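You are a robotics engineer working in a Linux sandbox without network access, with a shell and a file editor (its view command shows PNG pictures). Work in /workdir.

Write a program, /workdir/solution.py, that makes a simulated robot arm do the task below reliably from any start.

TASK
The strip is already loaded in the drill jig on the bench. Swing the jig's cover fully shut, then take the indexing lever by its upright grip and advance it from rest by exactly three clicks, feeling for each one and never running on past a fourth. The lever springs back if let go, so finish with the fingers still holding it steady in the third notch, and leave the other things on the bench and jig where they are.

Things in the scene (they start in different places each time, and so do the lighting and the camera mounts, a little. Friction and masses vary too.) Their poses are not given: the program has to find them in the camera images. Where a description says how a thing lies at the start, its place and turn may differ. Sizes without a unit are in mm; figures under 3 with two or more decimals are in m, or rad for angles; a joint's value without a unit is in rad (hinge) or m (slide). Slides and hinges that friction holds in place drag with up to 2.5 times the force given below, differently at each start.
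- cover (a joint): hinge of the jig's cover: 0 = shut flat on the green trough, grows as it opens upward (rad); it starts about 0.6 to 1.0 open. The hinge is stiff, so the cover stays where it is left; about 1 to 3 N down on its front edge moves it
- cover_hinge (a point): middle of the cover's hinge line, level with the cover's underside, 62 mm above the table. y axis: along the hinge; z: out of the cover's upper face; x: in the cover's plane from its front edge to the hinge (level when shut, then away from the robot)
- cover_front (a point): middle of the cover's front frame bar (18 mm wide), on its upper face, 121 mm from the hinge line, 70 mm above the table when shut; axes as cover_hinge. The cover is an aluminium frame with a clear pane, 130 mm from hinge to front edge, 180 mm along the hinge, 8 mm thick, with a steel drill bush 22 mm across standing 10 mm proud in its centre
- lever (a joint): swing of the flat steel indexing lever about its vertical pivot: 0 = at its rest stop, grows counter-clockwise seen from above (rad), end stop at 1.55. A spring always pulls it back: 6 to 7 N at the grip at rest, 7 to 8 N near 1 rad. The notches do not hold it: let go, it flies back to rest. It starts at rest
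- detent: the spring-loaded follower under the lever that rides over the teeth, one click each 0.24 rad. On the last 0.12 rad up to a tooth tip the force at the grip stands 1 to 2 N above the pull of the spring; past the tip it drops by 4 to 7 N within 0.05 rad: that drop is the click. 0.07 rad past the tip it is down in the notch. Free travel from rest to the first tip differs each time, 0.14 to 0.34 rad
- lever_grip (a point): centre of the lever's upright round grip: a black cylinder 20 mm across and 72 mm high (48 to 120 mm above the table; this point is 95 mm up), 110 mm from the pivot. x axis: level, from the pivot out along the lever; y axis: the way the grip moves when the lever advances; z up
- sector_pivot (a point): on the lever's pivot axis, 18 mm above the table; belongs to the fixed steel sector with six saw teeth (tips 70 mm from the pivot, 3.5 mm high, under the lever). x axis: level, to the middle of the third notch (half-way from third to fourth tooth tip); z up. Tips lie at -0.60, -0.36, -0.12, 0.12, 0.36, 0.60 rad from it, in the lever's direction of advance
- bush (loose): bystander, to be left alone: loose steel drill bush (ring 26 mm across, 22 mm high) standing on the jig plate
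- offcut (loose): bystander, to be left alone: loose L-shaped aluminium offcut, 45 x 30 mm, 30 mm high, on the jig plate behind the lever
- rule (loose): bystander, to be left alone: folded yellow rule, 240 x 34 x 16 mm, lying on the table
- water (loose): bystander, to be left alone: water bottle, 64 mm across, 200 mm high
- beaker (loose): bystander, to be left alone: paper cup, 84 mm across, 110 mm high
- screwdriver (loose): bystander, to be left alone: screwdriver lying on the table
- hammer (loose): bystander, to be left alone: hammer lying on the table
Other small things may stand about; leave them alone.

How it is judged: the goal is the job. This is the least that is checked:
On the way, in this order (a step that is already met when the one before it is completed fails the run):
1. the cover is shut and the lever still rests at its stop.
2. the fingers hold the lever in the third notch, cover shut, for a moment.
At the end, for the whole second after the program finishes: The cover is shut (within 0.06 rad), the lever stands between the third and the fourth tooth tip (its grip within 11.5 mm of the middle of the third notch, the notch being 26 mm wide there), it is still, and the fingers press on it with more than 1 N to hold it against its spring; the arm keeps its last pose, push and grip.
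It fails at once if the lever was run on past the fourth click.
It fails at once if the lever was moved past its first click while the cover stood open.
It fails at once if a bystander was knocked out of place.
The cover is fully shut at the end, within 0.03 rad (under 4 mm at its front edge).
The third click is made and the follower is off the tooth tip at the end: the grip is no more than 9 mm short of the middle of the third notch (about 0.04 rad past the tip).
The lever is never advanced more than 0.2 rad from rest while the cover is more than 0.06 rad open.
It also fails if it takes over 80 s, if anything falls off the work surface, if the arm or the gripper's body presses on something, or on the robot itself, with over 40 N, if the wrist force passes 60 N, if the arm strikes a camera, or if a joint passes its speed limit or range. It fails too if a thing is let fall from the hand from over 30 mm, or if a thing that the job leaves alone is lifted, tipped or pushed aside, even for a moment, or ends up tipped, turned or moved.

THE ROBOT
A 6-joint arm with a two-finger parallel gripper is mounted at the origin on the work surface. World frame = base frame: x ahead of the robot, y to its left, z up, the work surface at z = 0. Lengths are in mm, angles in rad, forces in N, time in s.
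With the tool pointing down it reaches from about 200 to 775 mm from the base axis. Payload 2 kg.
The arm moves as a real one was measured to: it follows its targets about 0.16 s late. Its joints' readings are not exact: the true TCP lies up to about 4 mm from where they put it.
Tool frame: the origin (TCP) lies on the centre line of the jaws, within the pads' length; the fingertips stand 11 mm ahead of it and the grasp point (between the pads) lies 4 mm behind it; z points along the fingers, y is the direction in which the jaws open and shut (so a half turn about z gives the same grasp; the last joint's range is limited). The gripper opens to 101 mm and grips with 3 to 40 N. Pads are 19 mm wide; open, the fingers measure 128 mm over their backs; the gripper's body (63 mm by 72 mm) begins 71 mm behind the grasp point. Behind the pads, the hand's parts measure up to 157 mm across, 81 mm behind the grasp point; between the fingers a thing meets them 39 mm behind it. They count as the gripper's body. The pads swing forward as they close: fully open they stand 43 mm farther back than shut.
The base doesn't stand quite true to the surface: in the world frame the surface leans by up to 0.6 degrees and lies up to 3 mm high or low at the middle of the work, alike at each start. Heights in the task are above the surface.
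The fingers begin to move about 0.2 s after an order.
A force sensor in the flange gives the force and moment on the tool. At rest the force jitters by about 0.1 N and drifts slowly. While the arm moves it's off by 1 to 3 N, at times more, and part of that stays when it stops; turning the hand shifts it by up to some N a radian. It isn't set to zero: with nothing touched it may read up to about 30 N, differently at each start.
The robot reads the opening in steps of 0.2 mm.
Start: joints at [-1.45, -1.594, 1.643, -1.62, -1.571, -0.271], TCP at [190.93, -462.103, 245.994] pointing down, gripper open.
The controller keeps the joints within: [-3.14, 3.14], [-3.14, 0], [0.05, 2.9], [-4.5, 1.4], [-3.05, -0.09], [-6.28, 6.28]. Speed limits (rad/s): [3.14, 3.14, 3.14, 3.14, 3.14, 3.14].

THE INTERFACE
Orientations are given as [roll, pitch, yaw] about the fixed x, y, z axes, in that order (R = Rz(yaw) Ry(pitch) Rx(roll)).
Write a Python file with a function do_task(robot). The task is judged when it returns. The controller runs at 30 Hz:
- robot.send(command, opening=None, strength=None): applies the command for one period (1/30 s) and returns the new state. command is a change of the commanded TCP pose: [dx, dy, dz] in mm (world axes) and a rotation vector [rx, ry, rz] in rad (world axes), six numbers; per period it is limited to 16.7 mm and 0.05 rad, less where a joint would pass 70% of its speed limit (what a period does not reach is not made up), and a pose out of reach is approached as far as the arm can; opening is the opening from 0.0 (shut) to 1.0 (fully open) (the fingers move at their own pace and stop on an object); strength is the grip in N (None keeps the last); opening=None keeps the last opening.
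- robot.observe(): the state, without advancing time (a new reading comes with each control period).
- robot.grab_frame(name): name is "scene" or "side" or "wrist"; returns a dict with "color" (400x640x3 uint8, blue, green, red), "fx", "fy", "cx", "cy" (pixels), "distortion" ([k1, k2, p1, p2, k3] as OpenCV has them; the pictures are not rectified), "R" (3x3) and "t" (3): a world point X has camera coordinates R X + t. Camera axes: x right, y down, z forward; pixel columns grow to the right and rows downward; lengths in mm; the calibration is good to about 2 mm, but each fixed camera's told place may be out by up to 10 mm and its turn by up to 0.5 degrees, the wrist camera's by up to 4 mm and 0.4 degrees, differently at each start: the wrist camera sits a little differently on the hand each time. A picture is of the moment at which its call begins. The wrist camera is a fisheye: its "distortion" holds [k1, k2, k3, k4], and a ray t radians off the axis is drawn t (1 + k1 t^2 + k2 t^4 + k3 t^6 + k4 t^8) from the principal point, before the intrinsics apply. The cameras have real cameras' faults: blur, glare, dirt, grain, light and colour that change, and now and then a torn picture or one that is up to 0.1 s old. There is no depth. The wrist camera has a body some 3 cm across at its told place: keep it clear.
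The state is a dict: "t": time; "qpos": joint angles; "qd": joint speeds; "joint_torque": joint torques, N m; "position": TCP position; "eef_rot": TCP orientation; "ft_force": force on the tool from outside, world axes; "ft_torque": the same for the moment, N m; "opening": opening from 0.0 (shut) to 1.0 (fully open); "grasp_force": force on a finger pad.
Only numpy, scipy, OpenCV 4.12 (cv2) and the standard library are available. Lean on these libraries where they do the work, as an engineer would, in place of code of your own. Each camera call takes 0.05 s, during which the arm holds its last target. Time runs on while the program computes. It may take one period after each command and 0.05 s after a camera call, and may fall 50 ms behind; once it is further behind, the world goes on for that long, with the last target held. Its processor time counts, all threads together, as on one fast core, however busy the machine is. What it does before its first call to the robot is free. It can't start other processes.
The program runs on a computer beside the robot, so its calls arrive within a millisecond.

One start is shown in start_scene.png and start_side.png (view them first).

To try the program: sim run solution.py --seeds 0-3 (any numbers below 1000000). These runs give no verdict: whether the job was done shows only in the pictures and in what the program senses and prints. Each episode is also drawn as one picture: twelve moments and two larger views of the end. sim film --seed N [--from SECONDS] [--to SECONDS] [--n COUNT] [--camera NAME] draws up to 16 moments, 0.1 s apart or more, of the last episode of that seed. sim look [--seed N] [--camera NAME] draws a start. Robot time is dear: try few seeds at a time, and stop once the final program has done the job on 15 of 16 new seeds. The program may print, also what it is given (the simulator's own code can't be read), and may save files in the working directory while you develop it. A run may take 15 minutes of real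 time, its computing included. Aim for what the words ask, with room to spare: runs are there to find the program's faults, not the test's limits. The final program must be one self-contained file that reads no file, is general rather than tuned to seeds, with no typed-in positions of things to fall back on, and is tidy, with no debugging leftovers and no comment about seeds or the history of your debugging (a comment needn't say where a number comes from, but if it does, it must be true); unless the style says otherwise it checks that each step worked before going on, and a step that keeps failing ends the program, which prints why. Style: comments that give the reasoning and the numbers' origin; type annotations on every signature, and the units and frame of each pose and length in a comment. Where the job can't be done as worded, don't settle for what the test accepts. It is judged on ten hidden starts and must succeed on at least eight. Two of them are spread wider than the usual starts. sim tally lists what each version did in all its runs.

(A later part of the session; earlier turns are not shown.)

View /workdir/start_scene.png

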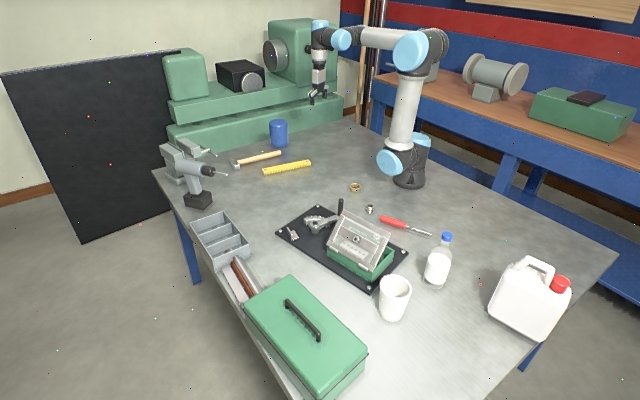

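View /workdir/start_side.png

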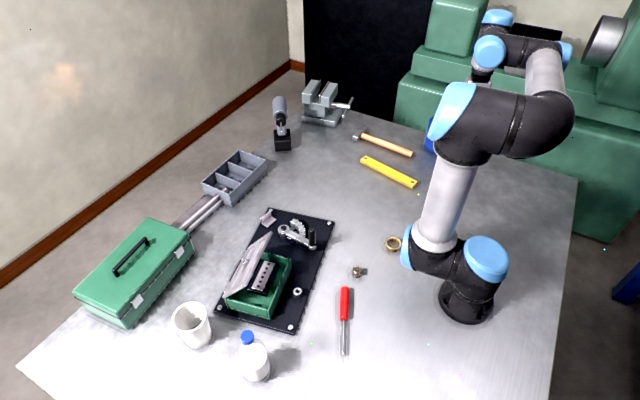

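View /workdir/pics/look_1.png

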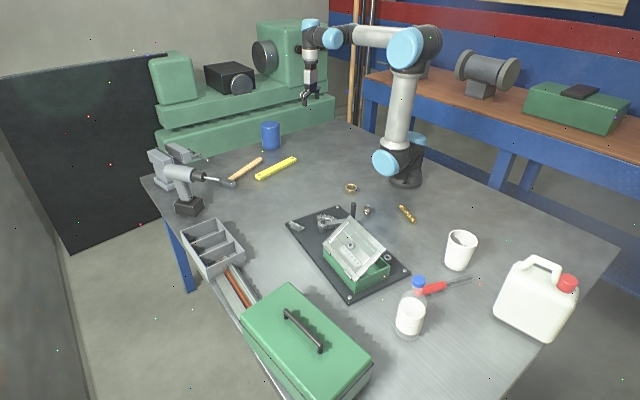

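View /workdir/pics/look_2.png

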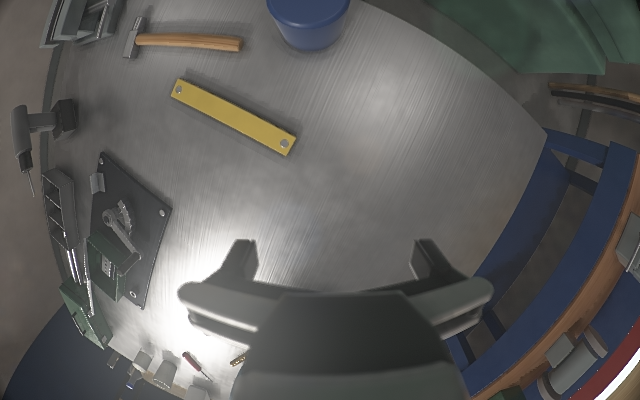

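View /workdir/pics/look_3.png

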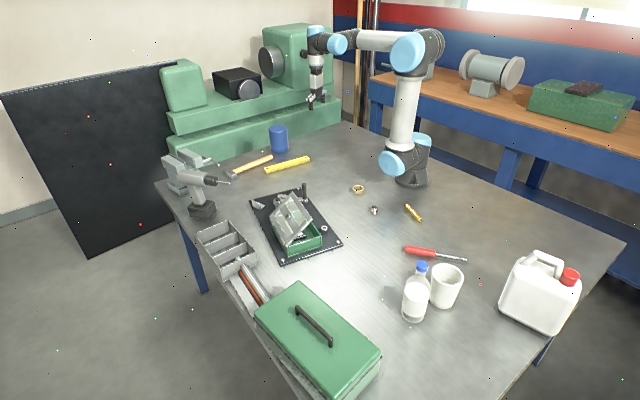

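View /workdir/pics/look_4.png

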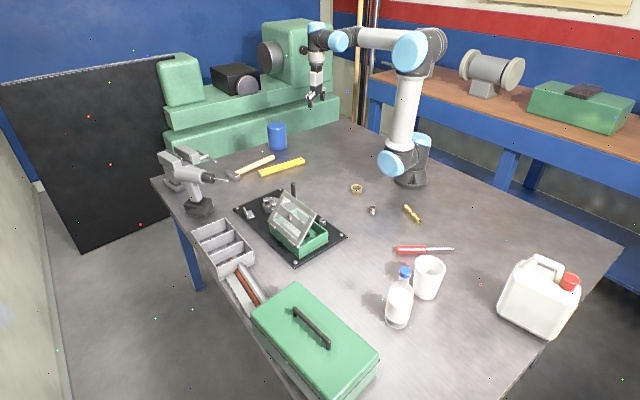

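```bash
mkdir -p /workdir/dev/data; cd /workdir; cat > dev/explore.py <<'E'
import numpy as np, pickle, cv2, time, os
from scipy.spatial.transform import Rotation as Rot
np.set_printoptions(precision=3,suppress=True)
def do_task(robot):
    s=robot.observe(); print(s)
    rec=[]
    def grab(n):
        f=robot.grab_frame(n); rec.append((n,dict(f),dict(robot.observe()))); return f
    for n in ("scene","side","wrist"):
        f=grab(n); print(n,{k:v for k,v in f.items() if k!='color'}, -np.array(f['R']).T@np.array(f['t']))
    p=np.array(s['position'],float); R=Rot.from_euler('xyz',s['eef_rot'])
    def go(p1,yaw,T):
        nonlocal p,R
        R1=Rot.from_euler('xyz',[np.pi,0,yaw])
        rv=(R1*R.inv()).as_rotvec(); d=np.array(p1)-p; n=int(T*30); u0=0
        for i in range(1,n+1):
            u=i/n; u=u*u*(3-2*u)
            robot.send(np.r_[d,rv]*(u-u0)); u0=u
        for i in range(15): st=robot.send(np.zeros(6))
        p=np.array(p1,float);R=R1
        print(st['t'],st['position'],st['eef_rot'],st['qpos'],st['ft_force'])
    y0=s['eef_rot'][2]
    go([330,-300,300],y0+0.7,1.5)
    go([380,0,300],y0+np.pi/2,2); grab('wrist');grab('scene');grab('side')
    go([380,-100,250],y0+np.pi/2,1); grab('wrist')
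    go([380,50,250],y0+np.pi/2,1); grab('wrist')
    go([450,0,260],y0+np.pi/2,1); grab('wrist')
    go([300,0,230],y0+np.pi/2,1); grab('wrist')
    pickle.dump(rec,open('/workdir/dev/data/ex_%d.pkl'%int(time.time()*1000%1e9),'wb'))
E
sim run dev/explore.py --seeds 0; ls dev/data pics
```

```text
seed 0: ran (12.3 s)
  peaks (forces smoothed over 0.04 s; joint_speed as a share of its limit): {'wrist_N': 0.75, 'joint_speed': 0.19}
  printed:
    {'t': 0.0, 'qpos': array([-1.45 , -1.594,  1.643, -1.62 , -1.571, -0.271]), 'qd': array([ 0.002, -0.001, -0.004, -0.   , -0.003, -0.   ]), 'joint_torque': array([  0.225, -21.663, -22.496,  -2.41 ,   0.008,   0.008]), 'position': array([ 190.932, -462.102,  245.994]), 'eef_rot': array([ 3.142, -0.   , -1.179]), 'ft_force': array([  3.71 ,   6.5  , -10.848]), 'ft_torque': array([ 0.21 , -0.023,  0.058]), 'grasp_force': 0.0, 'opening': 1.0002480158730158}
    scene {'fx': 339.25, 'fy': 338.33, 'cx': 316.53, 'cy': 192.51, 'distortion': array([ 0.057, -0.05 ,  0.   ,  0.   ,  0.   ]), 'R': array([[-0.802,  0.597,  0.015],
           [ 0.329,  0.463, -0.823],
           [-0.498, -0.655, -0.568]]), 't': array([ 406.107,  -47.864, 1581.356])} [1129.589  815.641  852.443]
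    side {'fx': 390.05, 'fy': 389.66, 'cx': 321.43, 'cy': 200.47, 'distortion': array([-0.053,  0.061,  0.   ,  0.   , -0.02 ]), 'R': array([[-0.877, -0.479,  0.023],
           [-0.352,  0.609, -0.711],
           [ 0.326, -0.632, -0.703]]), 't': array([ 409.353,  287.131, 1091.555])} [103.864 710.684 962.105]
    wrist {'fx': 247.50400000000002, 'fy': 247.604, 'cx': 319.03200000000004, 'cy': 202.93200000000002, 'distortion': array([-0.02, -0.  , -0.  , -0.  ]), 'R': array([[-0.924, -0.382, -0.   ],
           [-0.355,  0.858,  0.37 ],
           [-0.141,  0.342, -0.929]]), 't': array([  9.418, 390.39 , 595.832])} [ 231.612 -535.484  408.805]
    2.15 [ 329.988 -300.013  299.997] [ 3.142 -0.    -0.479] [-1.043 -1.723  1.623 -1.47  -1.571 -0.564] [ -2.691   6.063 -12.083]
    4.65 [379.995  -0.014 300.001] [ 3.142 -0.     0.392] [-0.36  -1.888  1.745 -1.428 -1.571 -0.752] [ -7.737  -1.059 -11.5  ]
    6.3 [379.997 -99.984 250.009] [-3.142  0.     0.392] [-0.605 -1.863  1.857 -1.564 -1.571 -0.997] [ -7.484  -0.282 -11.529]
    7.85 [379.998  49.974 250.002] [ 3.142 -0.     0.392] [-0.226 -1.889  1.874 -1.556 -1.571 -0.618] [ -6.94   -0.456 -11.456]
    9.4 [449.983   0.01  259.994] [-3.142  0.     0.392] [-0.302 -1.718  1.721 -1.573 -1.571 -0.694] [ -7.662  -0.906 -10.909]
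    10.95 [300.03   -0.004 230.007] [3.142 0.    0.392] [-0.463 -2.122  2.052 -1.501 -1.571 -0.855] [ -7.442  -0.643 -10.627]
seed 0 drawn, picture: /workdir/pics/film_1_0.png
1 run
dev/data:
ex_219179010.pkl

pics:
film_1_0.png
look_1.png
look_2.png
look_3.png
look_4.png
```

```bash
cd /workdir; cat > dev/show.py <<'E'
import pickle,sys,cv2,numpy as np
from scipy.spatial.transform import Rotation as Rot
np.set_printoptions(precision=3,suppress=True)
rec=pickle.load(open(sys.argv[1],'rb'))
for i,(n,f,s) in enumerate(rec):
    cv2.imwrite(f'dev/f{i}.png',cv2.resize(f['color'],None,fx=2,fy=2,interpolation=cv2.INTER_CUBIC))
    if n=='wrist':
        Rt=Rot.from_euler('xyz',s['eef_rot']).as_matrix()
        print(i,Rt.T@(-f['R'].T@f['t']-s['position']), (f['R']@Rt).ravel())
E
python3 dev/show.py dev/data/ex_*.pkl
```

View /workdir/dev/f3.png

View /workdir/dev/f9.png

View /workdir/pics/film_1_0.png

```text
2 [  83.355   -9.576 -162.811] [ 0.001  1.     0.    -0.929  0.001 -0.37  -0.37  -0.     0.929]
3 [  83.351   -9.573 -162.815] [ 0.     1.     0.    -0.929  0.001 -0.37  -0.37  -0.     0.929]
6 [  83.36    -9.587 -162.813] [ 0.001  1.     0.    -0.929  0.001 -0.37  -0.37  -0.     0.929]
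7 [  83.35    -9.571 -162.814] [ 0.001  1.     0.    -0.929  0.001 -0.37  -0.37  -0.     0.929]
8 [  83.35    -9.587 -162.81 ] [ 0.001  1.     0.    -0.929  0.001 -0.37  -0.37  -0.     0.929]
9 [  83.362   -9.58  -162.827] [ 0.001  1.     0.    -0.929  0.001 -0.37  -0.37  -0.     0.929]
```

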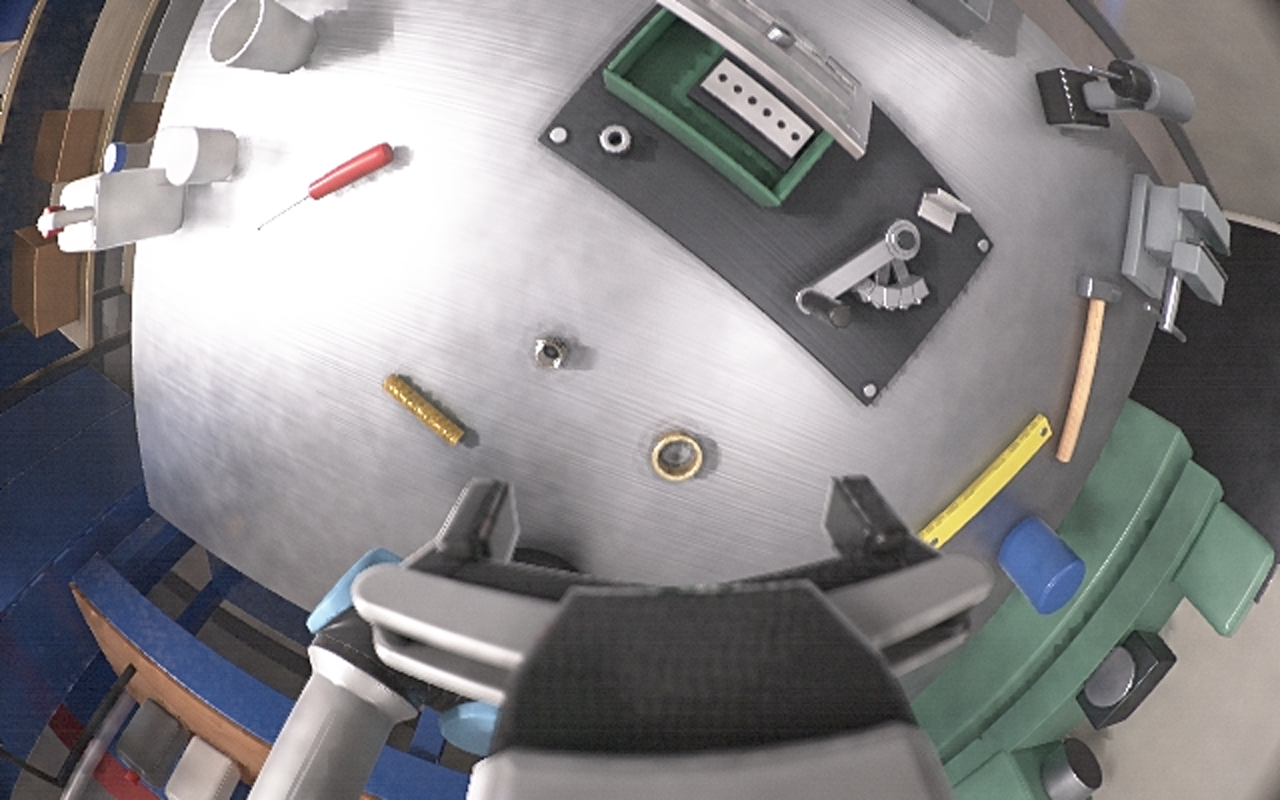

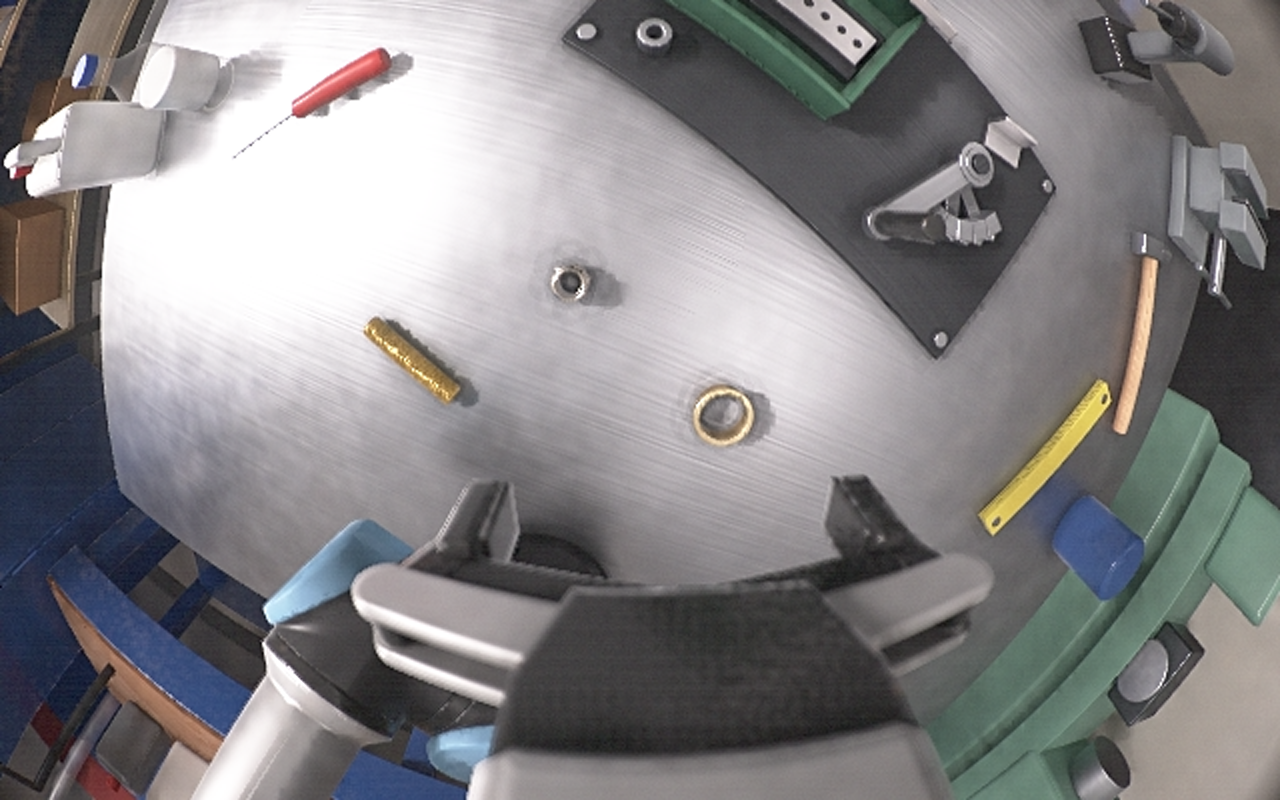

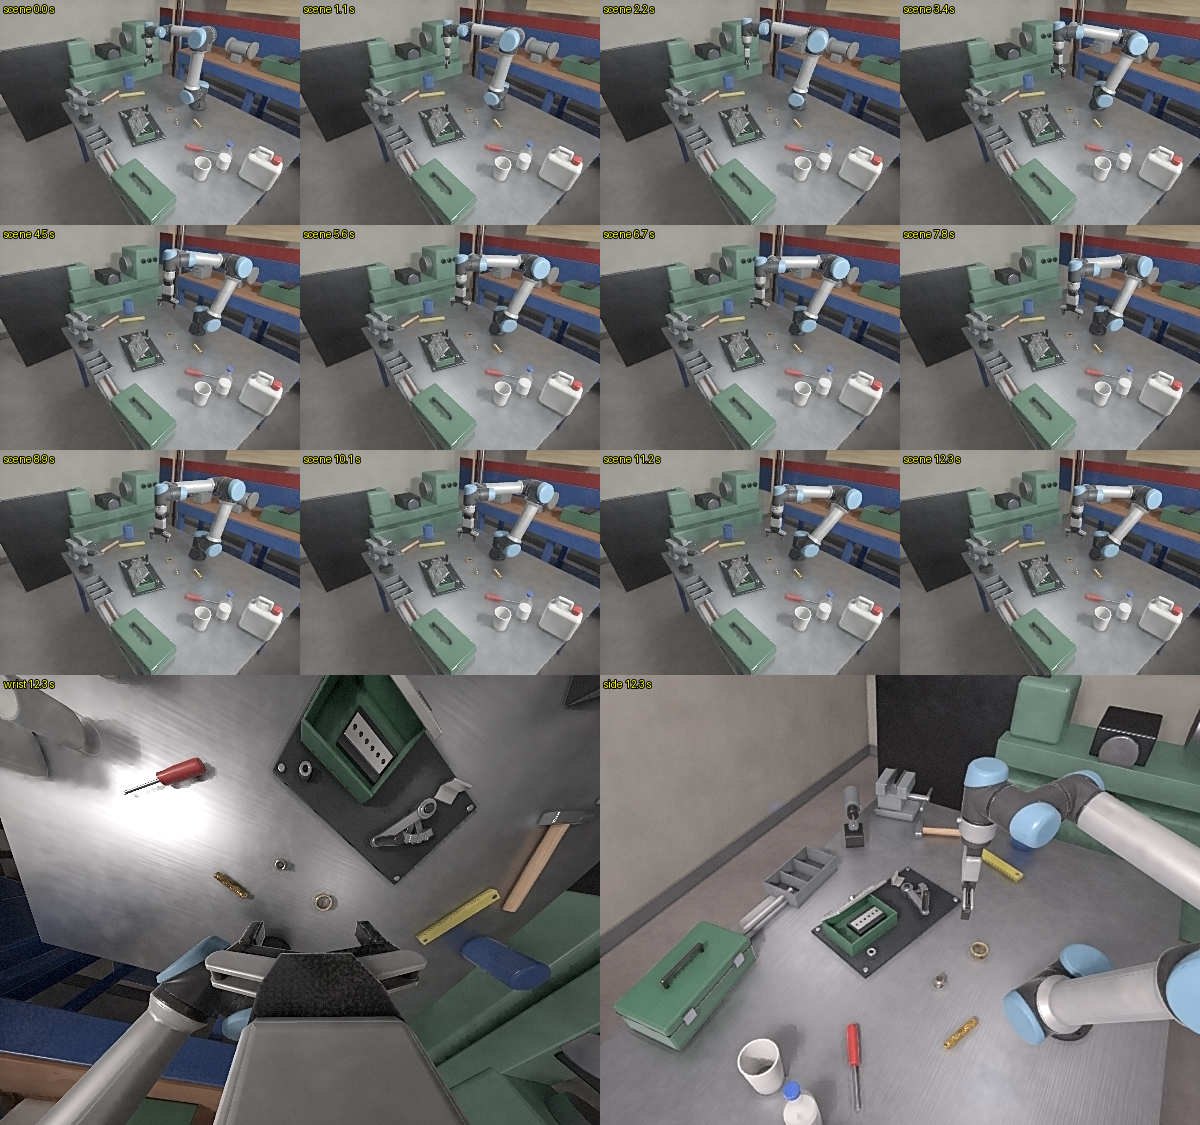

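```bash
cd /workdir; cat > dev/geo.py <<'E'
import pickle,sys,cv2,numpy as np
from scipy.spatial.transform import Rotation as Rot
np.set_printoptions(precision=3,suppress=True,linewidth=160)
def project(f,X):
    X=np.asarray(X,float); sh=X.shape[:-1]
    c=X.reshape(-1,3)@f['R'].T+f['t']; d=f['distortion']
    if len(d)==4:
        r=np.hypot(c[:,0],c[:,1])+1e-9; t=np.arctan2(r,c[:,2]); k=t*(1+d[0]*t**2+d[1]*t**4+d[2]*t**6+d[3]*t**8)/r
        x,y=c[:,0]*k,c[:,1]*k
    else:
        x,y=c[:,0]/c[:,2],c[:,1]/c[:,2]; r2=np.minimum(x*x+y*y,1.5); k=1+d[0]*r2+d[1]*r2**2+d[4]*r2**3; x=x*k;y=y*k
    return np.stack([f['fx']*x+f['cx'],f['fy']*y+f['cy']],-1).reshape(*sh,2)
def ray(f,uv):
    K=np.array([[f['fx'],0,f['cx']],[0,f['fy'],f['cy']],[0,0,1]]); uv=np.array(uv,float).reshape(-1,1,2)
    n=(cv2.fisheye.undistortPoints(uv,K,f['distortion']) if len(f['distortion'])==4 else cv2.undistortPoints(uv,K,f['distortion']))[:,0]
    d=np.c_[n,np.ones(len(n))]@f['R']; return -f['R'].T@f['t'], d/np.linalg.norm(d,axis=1)[:,None]
def ortho(f,c,yaw,z,hw,hh,res):
    # image up = +x(local), left = +y(local)
    u,v=np.meshgrid(np.arange(-hw,hw,res),np.arange(-hh,hh,res))
    lx,ly=-v,-u
    X=np.stack([c[0]+np.cos(yaw)*lx-np.sin(yaw)*ly,c[1]+np.sin(yaw)*lx+np.cos(yaw)*ly,np.full_like(lx,z,dtype=float)],-1)
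    m=project(f,X).astype(np.float32)
    return cv2.remap(f['color'],m[...,0],m[...,1],cv2.INTER_CUBIC)
def tri(fs,uvs):
    A=np.zeros((3,3));b=np.zeros(3)
    for f,uv in zip(fs,uvs):
        o,d=ray(f,uv);d=d[0];P=np.eye(3)-np.outer(d,d);A+=P;b+=P@o
    X=np.linalg.solve(A,b); return X,[project(f,X)-uv for f,uv in zip(fs,uvs)]
E
cat > dev/t1.py <<'E'
from geo import *
import glob
rec=pickle.load(open(glob.glob('data/ex_*')[0],'rb'))
ims=[ortho(rec[i][1],(520,-50),0,10,350,250,1.0) for i in (0,1,3,8)]
cv2.imwrite('o.png',np.vstack([np.hstack(ims[:2]),np.hstack(ims[2:])]))
E
cd dev; python3 t1.py
```

View /workdir/dev/o.png

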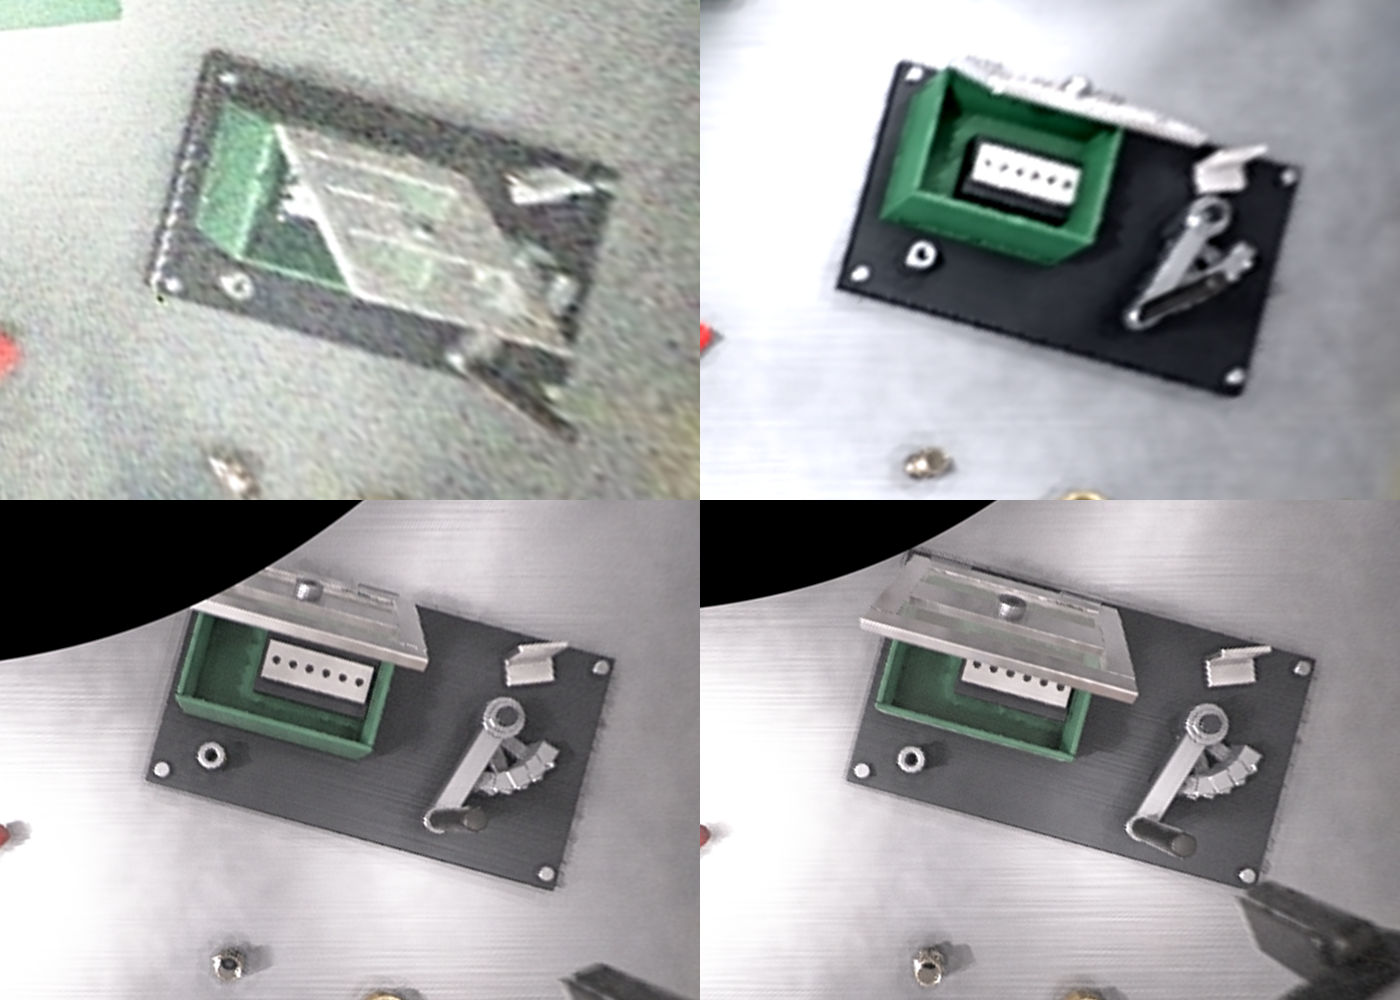

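```bash
cd /workdir/dev; cat > coarse.py <<'E'
from geo import *
RES=4.0
def grid(xs,ys,z):
    X,Y=np.meshgrid(xs,ys,indexing='ij'); return np.stack([X,Y,np.full_like(X,z)],-1)
def sample(f,img,X):
    m=project(f,X).astype(np.float32); return cv2.remap(img,m[...,0],m[...,1],cv2.INTER_LINEAR,borderMode=cv2.BORDER_REPLICATE)
def coarse(fs):
    xs=np.arange(50,1050,RES); ys=np.arange(-600,600,RES)
    L=0;G=0
    for f in fs:
        im=cv2.GaussianBlur(f['color'],(0,0),1).astype(np.float32)+8
        L=L+sample(f,np.log(im.mean(2)),grid(xs,ys,10.))/len(fs)
        G=G+sample(f,np.clip(np.log(im[...,1]/np.maximum(im[...,0],im[...,2])),0,0.3),grid(xs,ys,45.))/len(fs)
    k=np.arange(-70,71)*RES; P=grid(k,k,0.)
    best=[]
    for yaw in np.arange(-1.2,1.2,0.03):
        x=np.cos(yaw)*P[...,0]+np.sin(yaw)*P[...,1]; y=-np.sin(yaw)*P[...,0]+np.cos(yaw)*P[...,1]
        d=np.maximum(abs(x)-120,abs(y)-210)
        o=((d>2)&(d<22)).astype(np.float32); i=((d<-2)&(d>-22)).astype(np.float32)
        g=((abs(x-25)<65)&(abs(y-90)<90)).astype(np.float32)
        S=cv2.matchTemplate(L,o/o.sum()-i/i.sum(),cv2.TM_CCORR)+2*cv2.matchTemplate(G,g/g.sum(),cv2.TM_CCORR)
        a,b=np.unravel_index(S.argmax(),S.shape); best.append((S[a,b],xs[a+70],ys[b+70],yaw))
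    return max(best)
if __name__=='__main__':
    import glob,time
    rec=pickle.load(open(glob.glob('data/ex_*')[0],'rb'))
    for c in ([0],[1],[8],[0,1],[2]):
        t=time.time();print(c,coarse([rec[i][1] for i in c]),time.time()-t)
E
python3 coarse.py
cat > explore2.py <<'E'
import sys; sys.path.insert(0,'/workdir/dev')
import numpy as np, pickle, cv2, time, os
from scipy.spatial.transform import Rotation as Rot
from coarse import coarse
def do_task(robot):
    s=robot.observe()
    rec=[]
    def grab(n):
        f=robot.grab_frame(n); rec.append((n,dict(f),dict(robot.observe()))); return f
    fs=[grab(n) for n in ("scene","side")]
    sc,x,y,yaw=coarse(fs); print(sc,x,y,yaw)
    p=np.array(s['position'],float); R=Rot.from_euler('xyz',s['eef_rot'])
    def go(p1,yaw,T):
        nonlocal p,R
        R1=Rot.from_euler('xyz',[np.pi,0,yaw])
        rv=(R1*R.inv()).as_rotvec(); d=np.array(p1)-p; n=int(T*30); u0=0
        for i in range(1,n+1):
            u=i/n; u=u*u*(3-2*u)
            robot.send(np.r_[d,rv]*(u-u0)); u0=u
        for i in range(15): st=robot.send(np.zeros(6))
        p=np.array(p1,float);R=R1
    def W(a,b,z): return [x+np.cos(yaw)*a-np.sin(yaw)*b,y+np.sin(yaw)*a+np.cos(yaw)*b,z]
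    go(W(-60,-60,270),yaw,2.5); grab('wrist');grab('wrist');grab('wrist')
    go(W(-130,20,220),yaw,1); grab('wrist');grab('wrist');grab('wrist')
    go(W(-90,-110,160),yaw,1); grab('wrist');grab('wrist');grab('wrist')
    go(W(-10,-150,200),yaw,1); grab('wrist');grab('wrist');grab('wrist')
    pickle.dump((rec,(x,y,yaw)),open('/workdir/dev/data/e2_%d.pkl'%int(time.time()*1000%1e9),'wb'))
E
sed -i 's/^from geo import \*/import sys; sys.path.insert(0,"\/workdir\/dev")\nfrom geo import */' coarse.py
```

```text
[0] (np.float32(0.38104412), np.float64(542.0), np.float64(-80.0), np.float64(-0.26999999999999913)) 0.34627747535705566
[1] (np.float32(1.491749), np.float64(538.0), np.float64(-68.0), np.float64(-0.26999999999999913)) 0.31647443771362305
[8] (np.float32(0.49634507), np.float64(550.0), np.float64(-80.0), np.float64(-0.26999999999999913)) 0.46271562576293945
[0, 1] (np.float32(0.9073008), np.float64(538.0), np.float64(-68.0), np.float64(-0.26999999999999913)) 0.33198094367980957
[2] (np.float32(0.62376964), np.float64(550.0), np.float64(-88.0), np.float64(-0.26999999999999913)) 0.357743501663208
```

```bash
cd /workdir; sim run dev/explore2.py --seeds 1-4; cd dev; cat > t2.py <<'E'
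from geo import *
import glob
rows=[]
for fn in sorted(glob.glob('data/e2_*')):
    rec,(x,y,yaw)=pickle.load(open(fn,'rb'))
    rows.append(np.hstack([ortho(rec[i][1],(x,y),yaw,10,240,160,1.0) for i in (2,5,8)]))
cv2.imwrite('o.png',np.vstack(rows))
E
python3 t2.py
```

View /workdir/dev/o.png

```text
seed 1: ran (9.7 s, 0.2 s of it while the program computed)
  peaks (forces smoothed over 0.04 s; joint_speed as a share of its limit): {'wrist_N': 0.73, 'joint_speed': 0.33}
  printed:
    0.7260362 510.0 168.0 -0.119999999999999
seed 2: ran (9.95 s, 0.45 s of it while the program computed)
  peaks (forces smoothed over 0.04 s; joint_speed as a share of its limit): {'wrist_N': 0.74, 'joint_speed': 0.21}
  printed:
    0.86074203 610.0 -68.0 -0.20999999999999908
seed 3: ran (9.87 s, 0.37 s of it while the program computed)
  peaks (forces smoothed over 0.04 s; joint_speed as a share of its limit): {'wrist_N': 0.74, 'joint_speed': 0.2}
  printed:
    0.94557285 622.0 -80.0 0.060000000000001164
seed 4: ran (9.86 s, 0.36 s of it while the program computed)
  peaks (forces smoothed over 0.04 s; joint_speed as a share of its limit): {'wrist_N': 0.72, 'joint_speed': 0.23}
  printed:
    1.0398926 602.0 -20.0 -0.2399999999999991
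seed 1 drawn, picture: /workdir/pics/film_5_1.png
seed 2 drawn, picture: /workdir/pics/film_5_2.png
seed 3 drawn, picture: /workdir/pics/film_5_3.png
seed 4 drawn, picture: /workdir/pics/film_5_4.png
4 run
```

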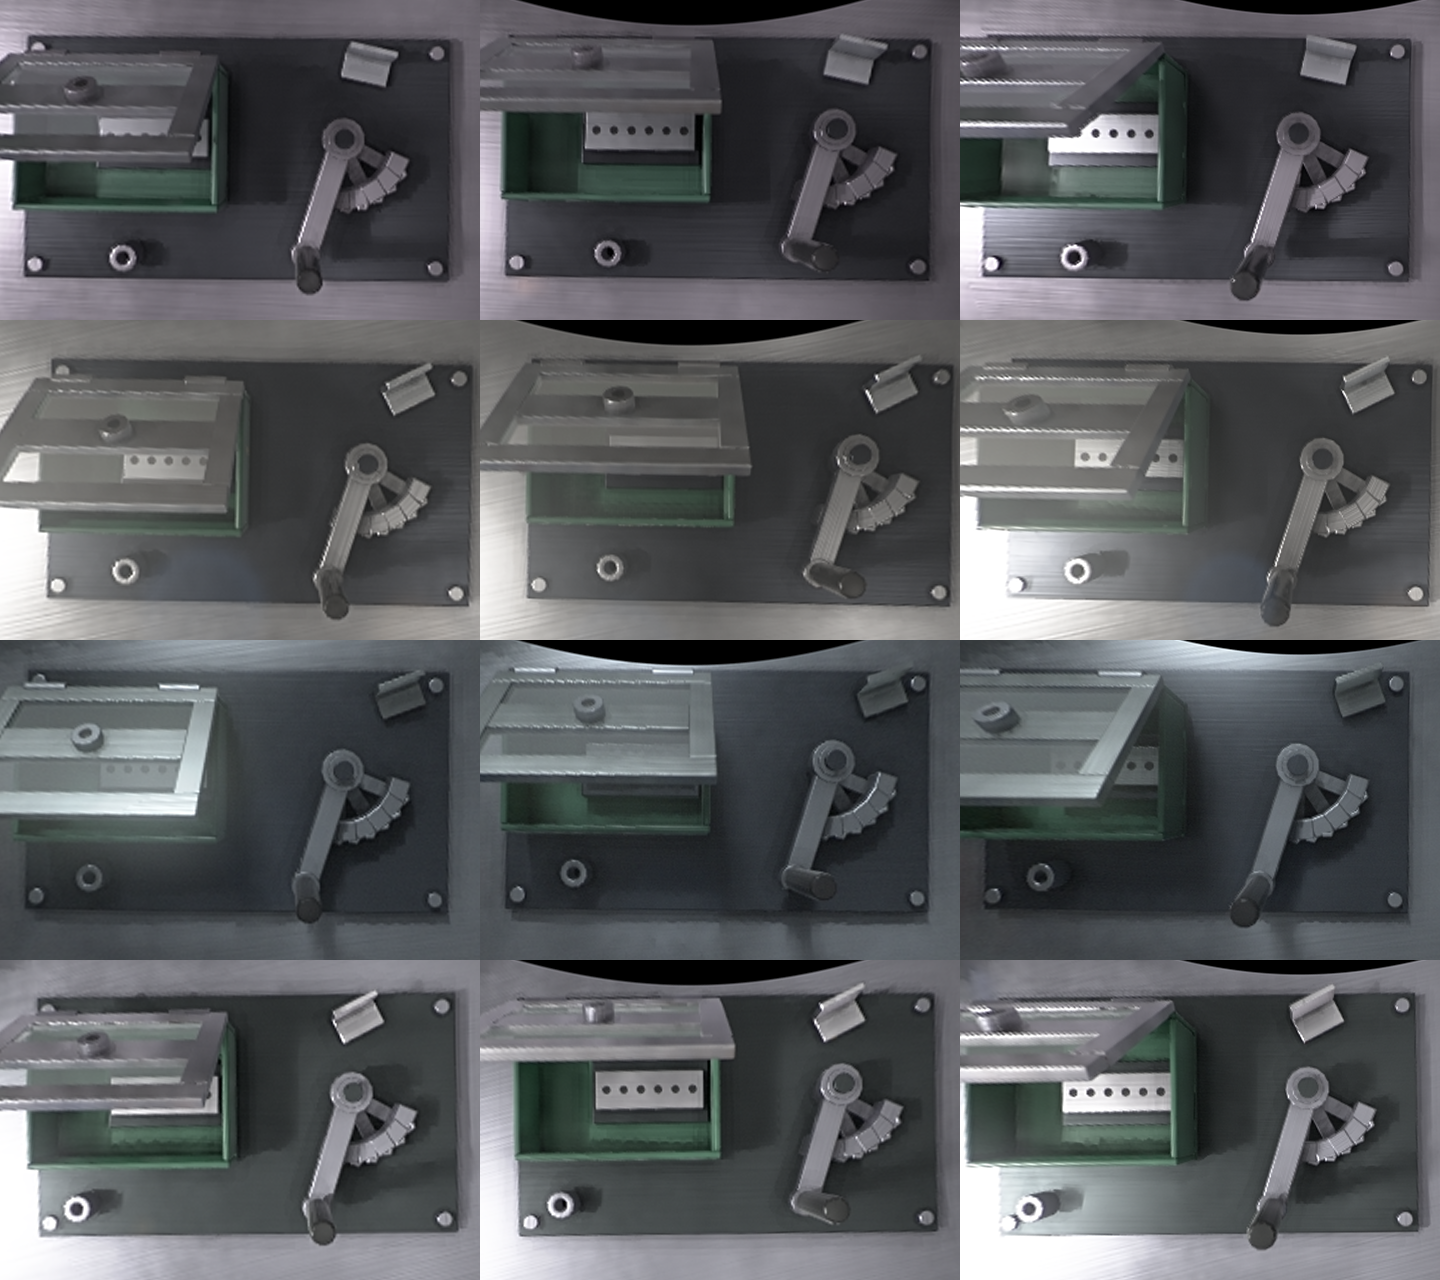

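```bash
cd /workdir/dev; cat > t3.py <<'E'
from geo import *
import glob
fn=sorted(glob.glob('data/e2_*'))[3]
rec,(x,y,yaw)=pickle.load(open(fn,'rb'))
ims=[]
for k,i in enumerate((2,5,8,11)):
    im=np.median([rec[i+j][1]['color'] for j in range(3)],0).astype(np.uint8)
    ims.append(im); cv2.imwrite(f'f{k}.png',cv2.resize(im[:300,80:560],None,fx=3,fy=3,interpolation=cv2.INTER_CUBIC))
E
python3 t3.py
```

View /workdir/dev/f1.png

View /workdir/dev/f2.png

View /workdir/dev/f0.png

View /workdir/dev/f3.png

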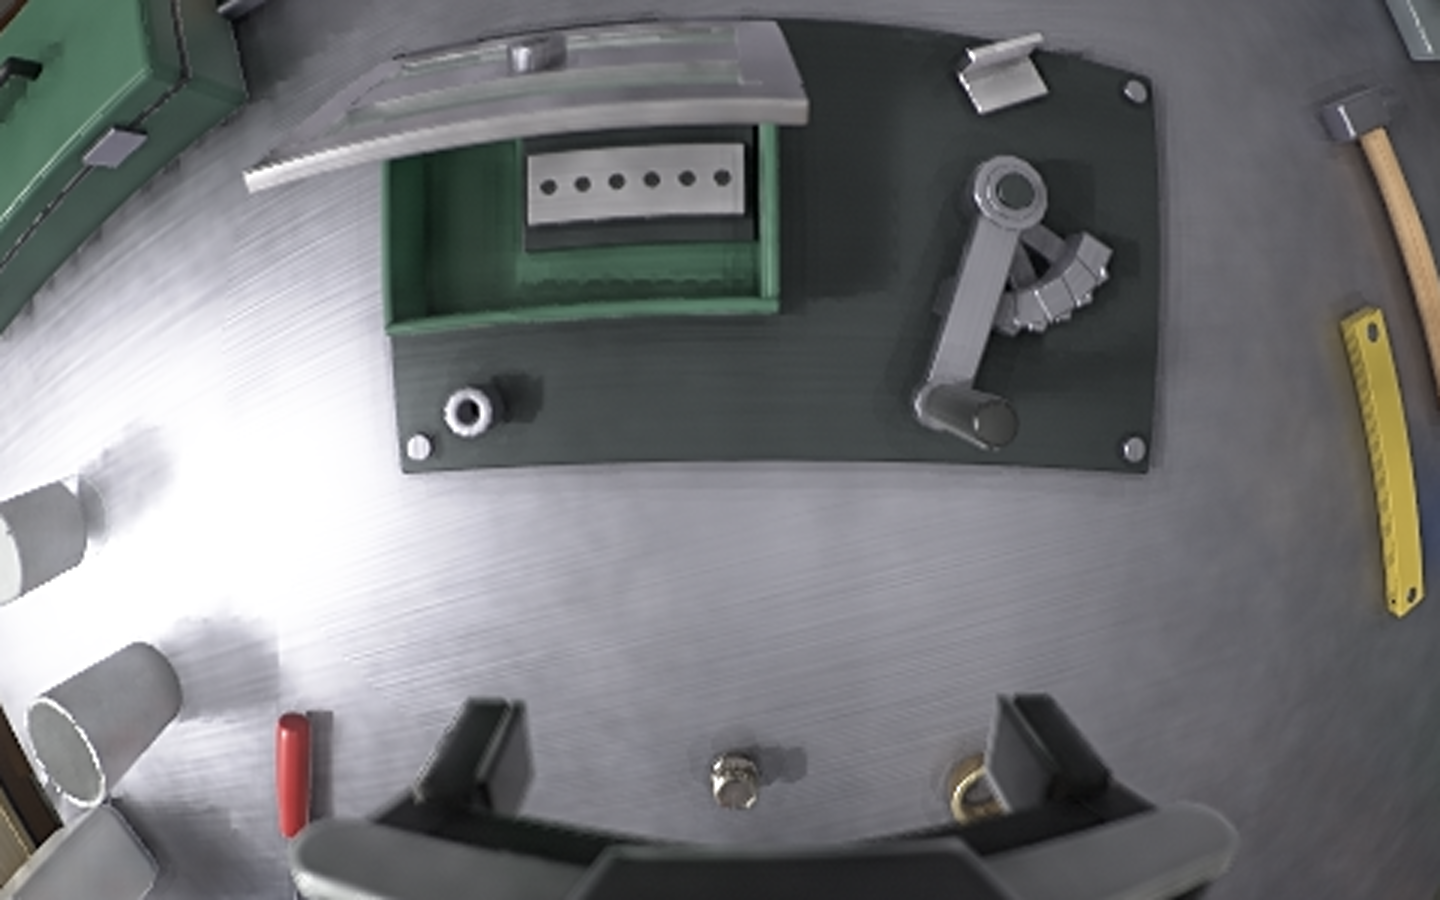

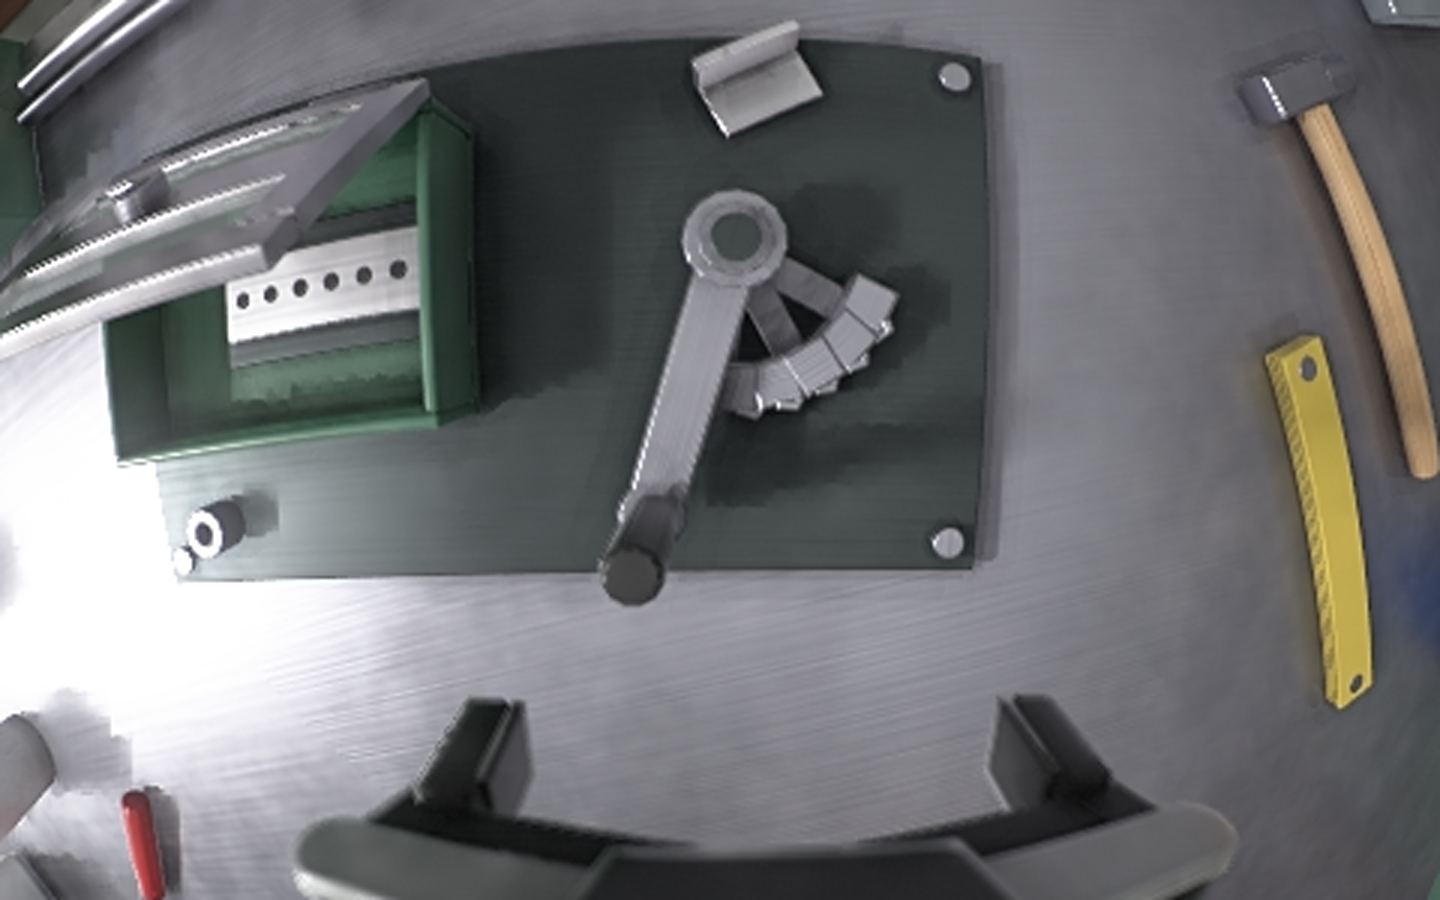

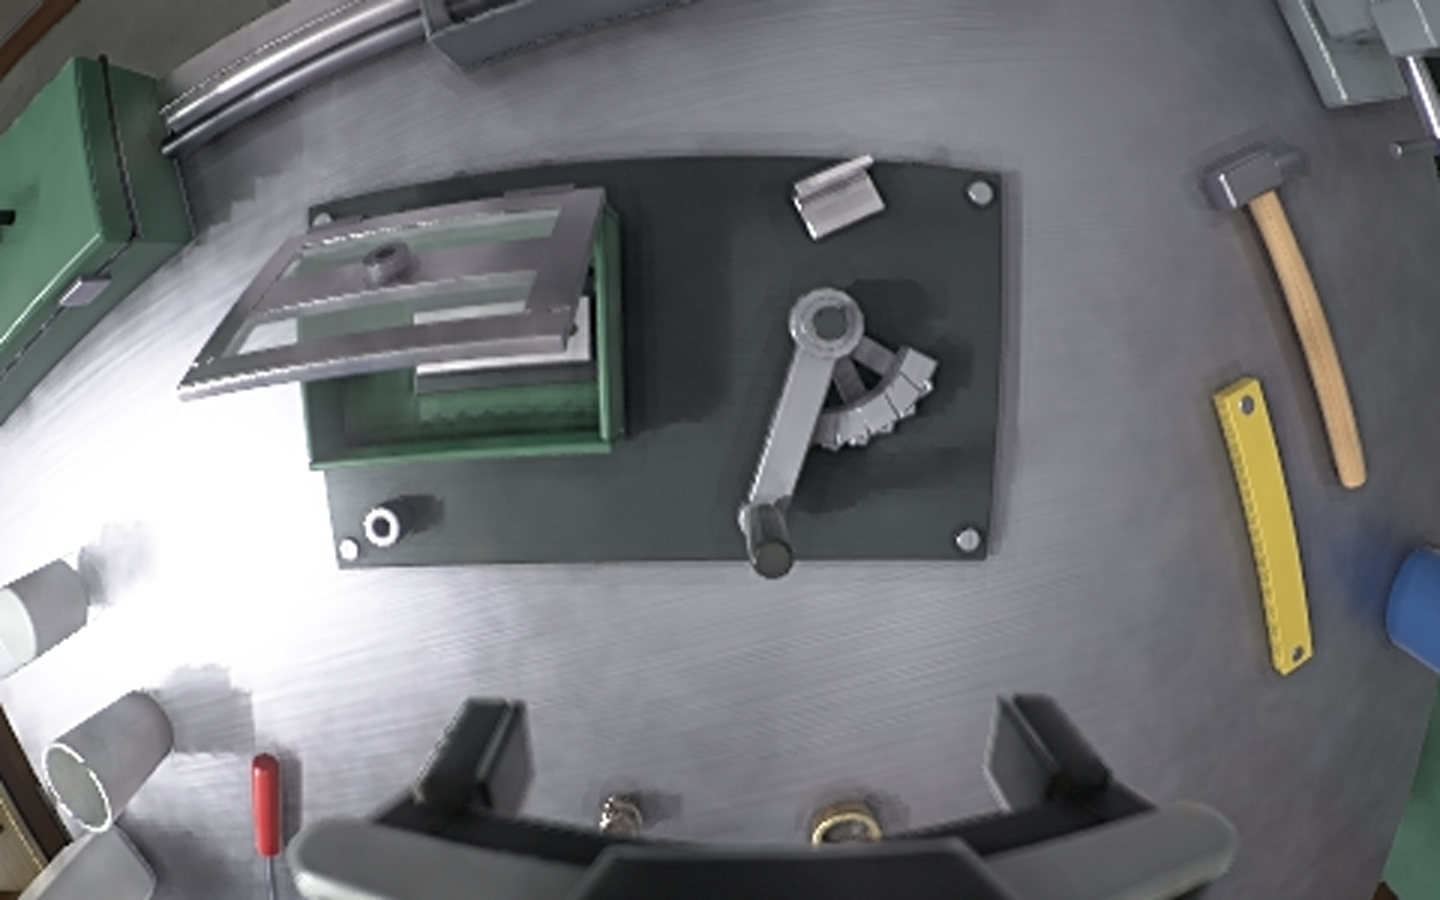

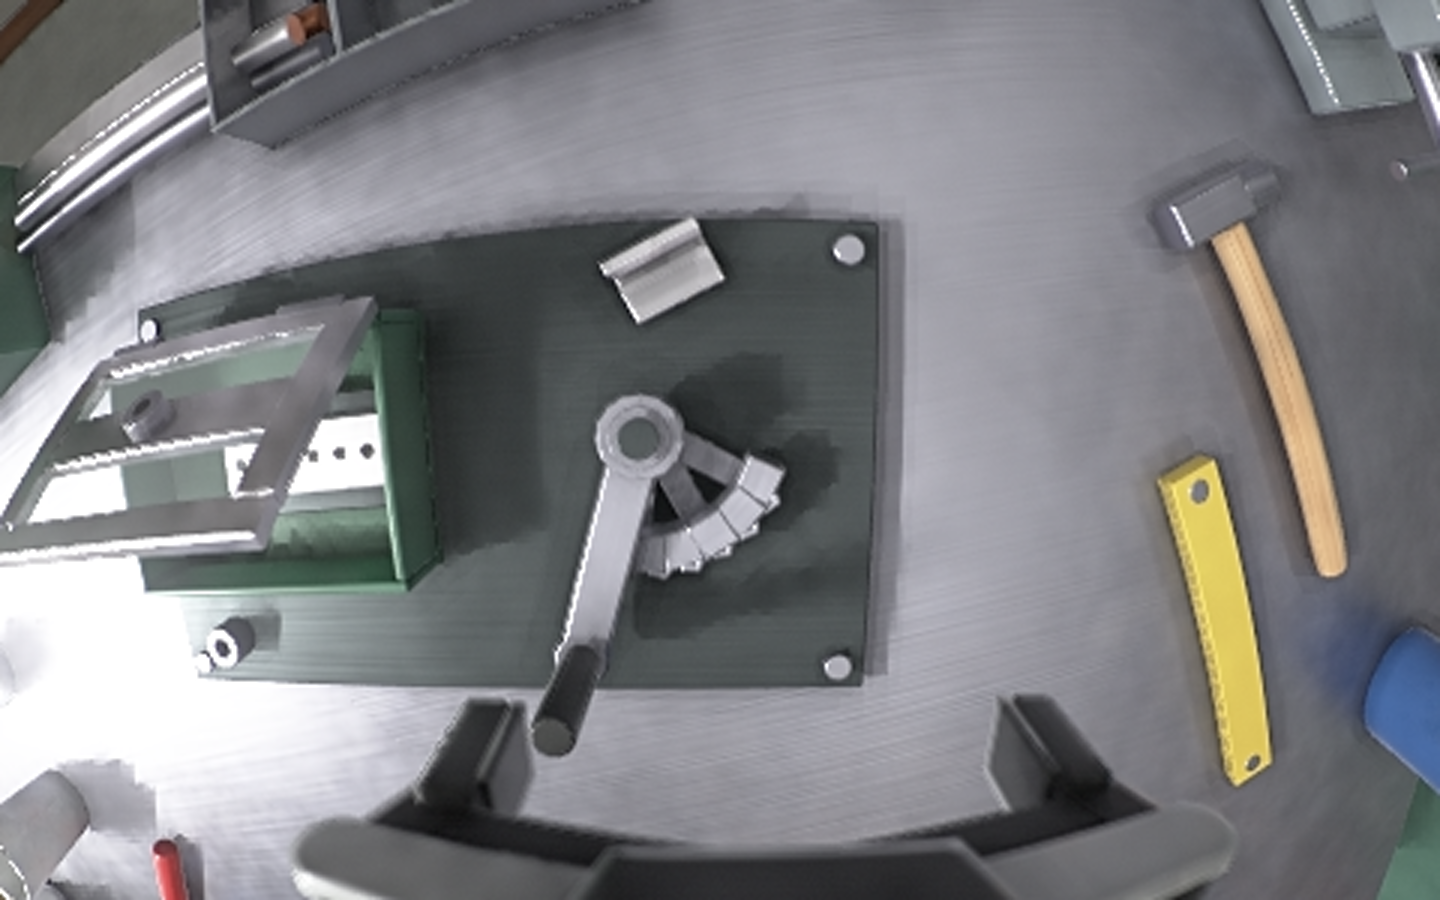

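```bash
cd /workdir/dev; cat > t4.py <<'E'
from geo import *
import glob
from scipy.optimize import least_squares
fn=sorted(glob.glob('data/e2_*'))[3]
rec,(x,y,yaw)=pickle.load(open(fn,'rb'))
F=[rec[i][1] for i in (2,5,8,11)]
P=dict(sFR=[(979,192),(1135,91),(955,76),(848,249)],sNR=[(967,540),(1133,449),(947,542),(837,666)],sNL=[(348,549),(419,446),(183,560),(203,662)],sFL=[(322,219),None,None,(149,329)],
piv=[(829,321),(1014,189),(736,236),(637,437)],grip=[(772,557),(994,423),(633,576),(554,737)],pFR=[(1001,173),(1151,77),(981,57),(878,224)],pNR=[(987,559),(1148,472),(973,569),(862,685)],pNL=[(340,568),(403,472),None,None],
tNR=[(611,452),(778,312),(438,427),(407,590)],tNL=[(310,469),(387,334),(118,464),(145,591)],cRt=[(565,335),(808,100),(262,247),(258,535)],cRb=[(567,348),(808,124),(270,269),(266,549)],cLt=[(180,388),(245,174),None,None],hR=[(605,188),(778,22),(426,80),(375,298)])
px=lambda p:(np.array(p)+.5)/3-.5+[80,0]
X={}
for k,v in P.items():
    X[k],r=tri([f for f,p in zip(F,v) if p],[px(p) for p in v if p]); print(k,X[k],np.abs(r).max())
def cam(f,q):
    dR=Rot.from_rotvec(q).as_matrix(); g=dict(f); g['R']=dR@f['R']; g['t']=dR@f['t']; return g
ks=list(P)
def res(p):
    G=[cam(f,p[:3]) for f in F]; Y=p[3:].reshape(-1,3)
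    return np.concatenate([project(g,Y[i])-px(u) for i,k in enumerate(ks) for g,u in zip(G,P[k]) if u]+[p[:3]/0.01])
r=least_squares(res,np.r_[0,0,0,np.concatenate([X[k] for k in ks])]); print(r.x[:3],r.fun.std())
Y=dict(zip(ks,r.x[3:].reshape(-1,3)))
c=(Y['sFR']+Y['sNL'])/2; ey=Y['sNL']-Y['sNR']; ey/=np.linalg.norm(ey); ex=Y['sFR']-Y['sNR']; ex-=ey*(ex@ey); ex/=np.linalg.norm(ex); R=np.c_[ex,ey,np.cross(ex,ey)]
print(c,R)
for k in ks: print(k,(Y[k]-c)@R)
# fingertips
s=rec[2][2]; Rt=Rot.from_euler('xyz',s['eef_rot']).as_matrix()
for u in [(524,702),(1000,697),(470,700),(1046,695)]:
    o,d=ray(F[0],px(u)); o=Rt.T@(o-s['position']); d=d[0]@Rt; print(o+d*(9.5-o[0])/d[0])
E
python3 t4.py
```

```text
sFR [ 664.767 -241.346   13.654] 0.5637990526669228
sNR [ 459.427 -193.728   14.313] 0.3026691456651065
sNL [548.427 186.113  14.928] 0.30205832089055207
sFL [753.789 137.568  14.681] 0.5763181501727814
piv [ 604.118 -129.888   51.672] 0.3906244103933716
grip [508.321 -74.192 115.973] 0.9063602989205037
pFR [ 675.215 -259.157    9.768] 0.5586725123891512
pNR [ 442.86  -205.591   10.793] 0.47402909301152363
pNL [537.498 201.786  10.002] 0.2785649699100077
tNR [565.421  -6.565  58.542] 0.3571806120680776
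tNL [607.538 167.827  55.597] 0.7217233562996057
cRt [624.507 -21.637 170.42 ] 0.8682913266380012
cRb [619.067 -20.309 166.814] 0.9885086812327728
cLt [666.181 153.716 167.446] 0.9934908305653494
hR [696.335 -38.691  66.268] 0.41349968206890253
[ 0.001  0.    -0.005] 0.32069240061719567
[606.408 -28.02   14.428] [[ 0.973  0.232  0.   ]
 [-0.232  0.973 -0.   ]
 [-0.     0.     1.   ]]
sFR [ 105.342 -194.793    0.   ]
sNR [-105.342 -195.432    0.   ]
sNL [-105.342  194.793    0.   ]
sFL [105.664 194.025   0.416]
piv [  20.935 -100.183   37.415]
grip [-85.026 -67.725 101.507]
pFR [ 119.447 -209.636   -3.94 ]
pNR [-118.823 -210.705   -3.43 ]
pNL [-119.925  207.765   -5.272]
tNR [-44.77   11.048  44.077]
tNL [-43.669 190.636  40.434]
cRt [ 16.192  10.128 155.951]
cRb [ 10.573  10.088 152.453]
cLt [ 16.802 191.242 151.753]
hR [89.906  9.639 51.927]
[  9.5   -50.231 -29.824]
[  9.5    51.596 -28.61 ]
[  9.5   -62.45  -29.604]
[  9.5    63.057 -28.457]
```

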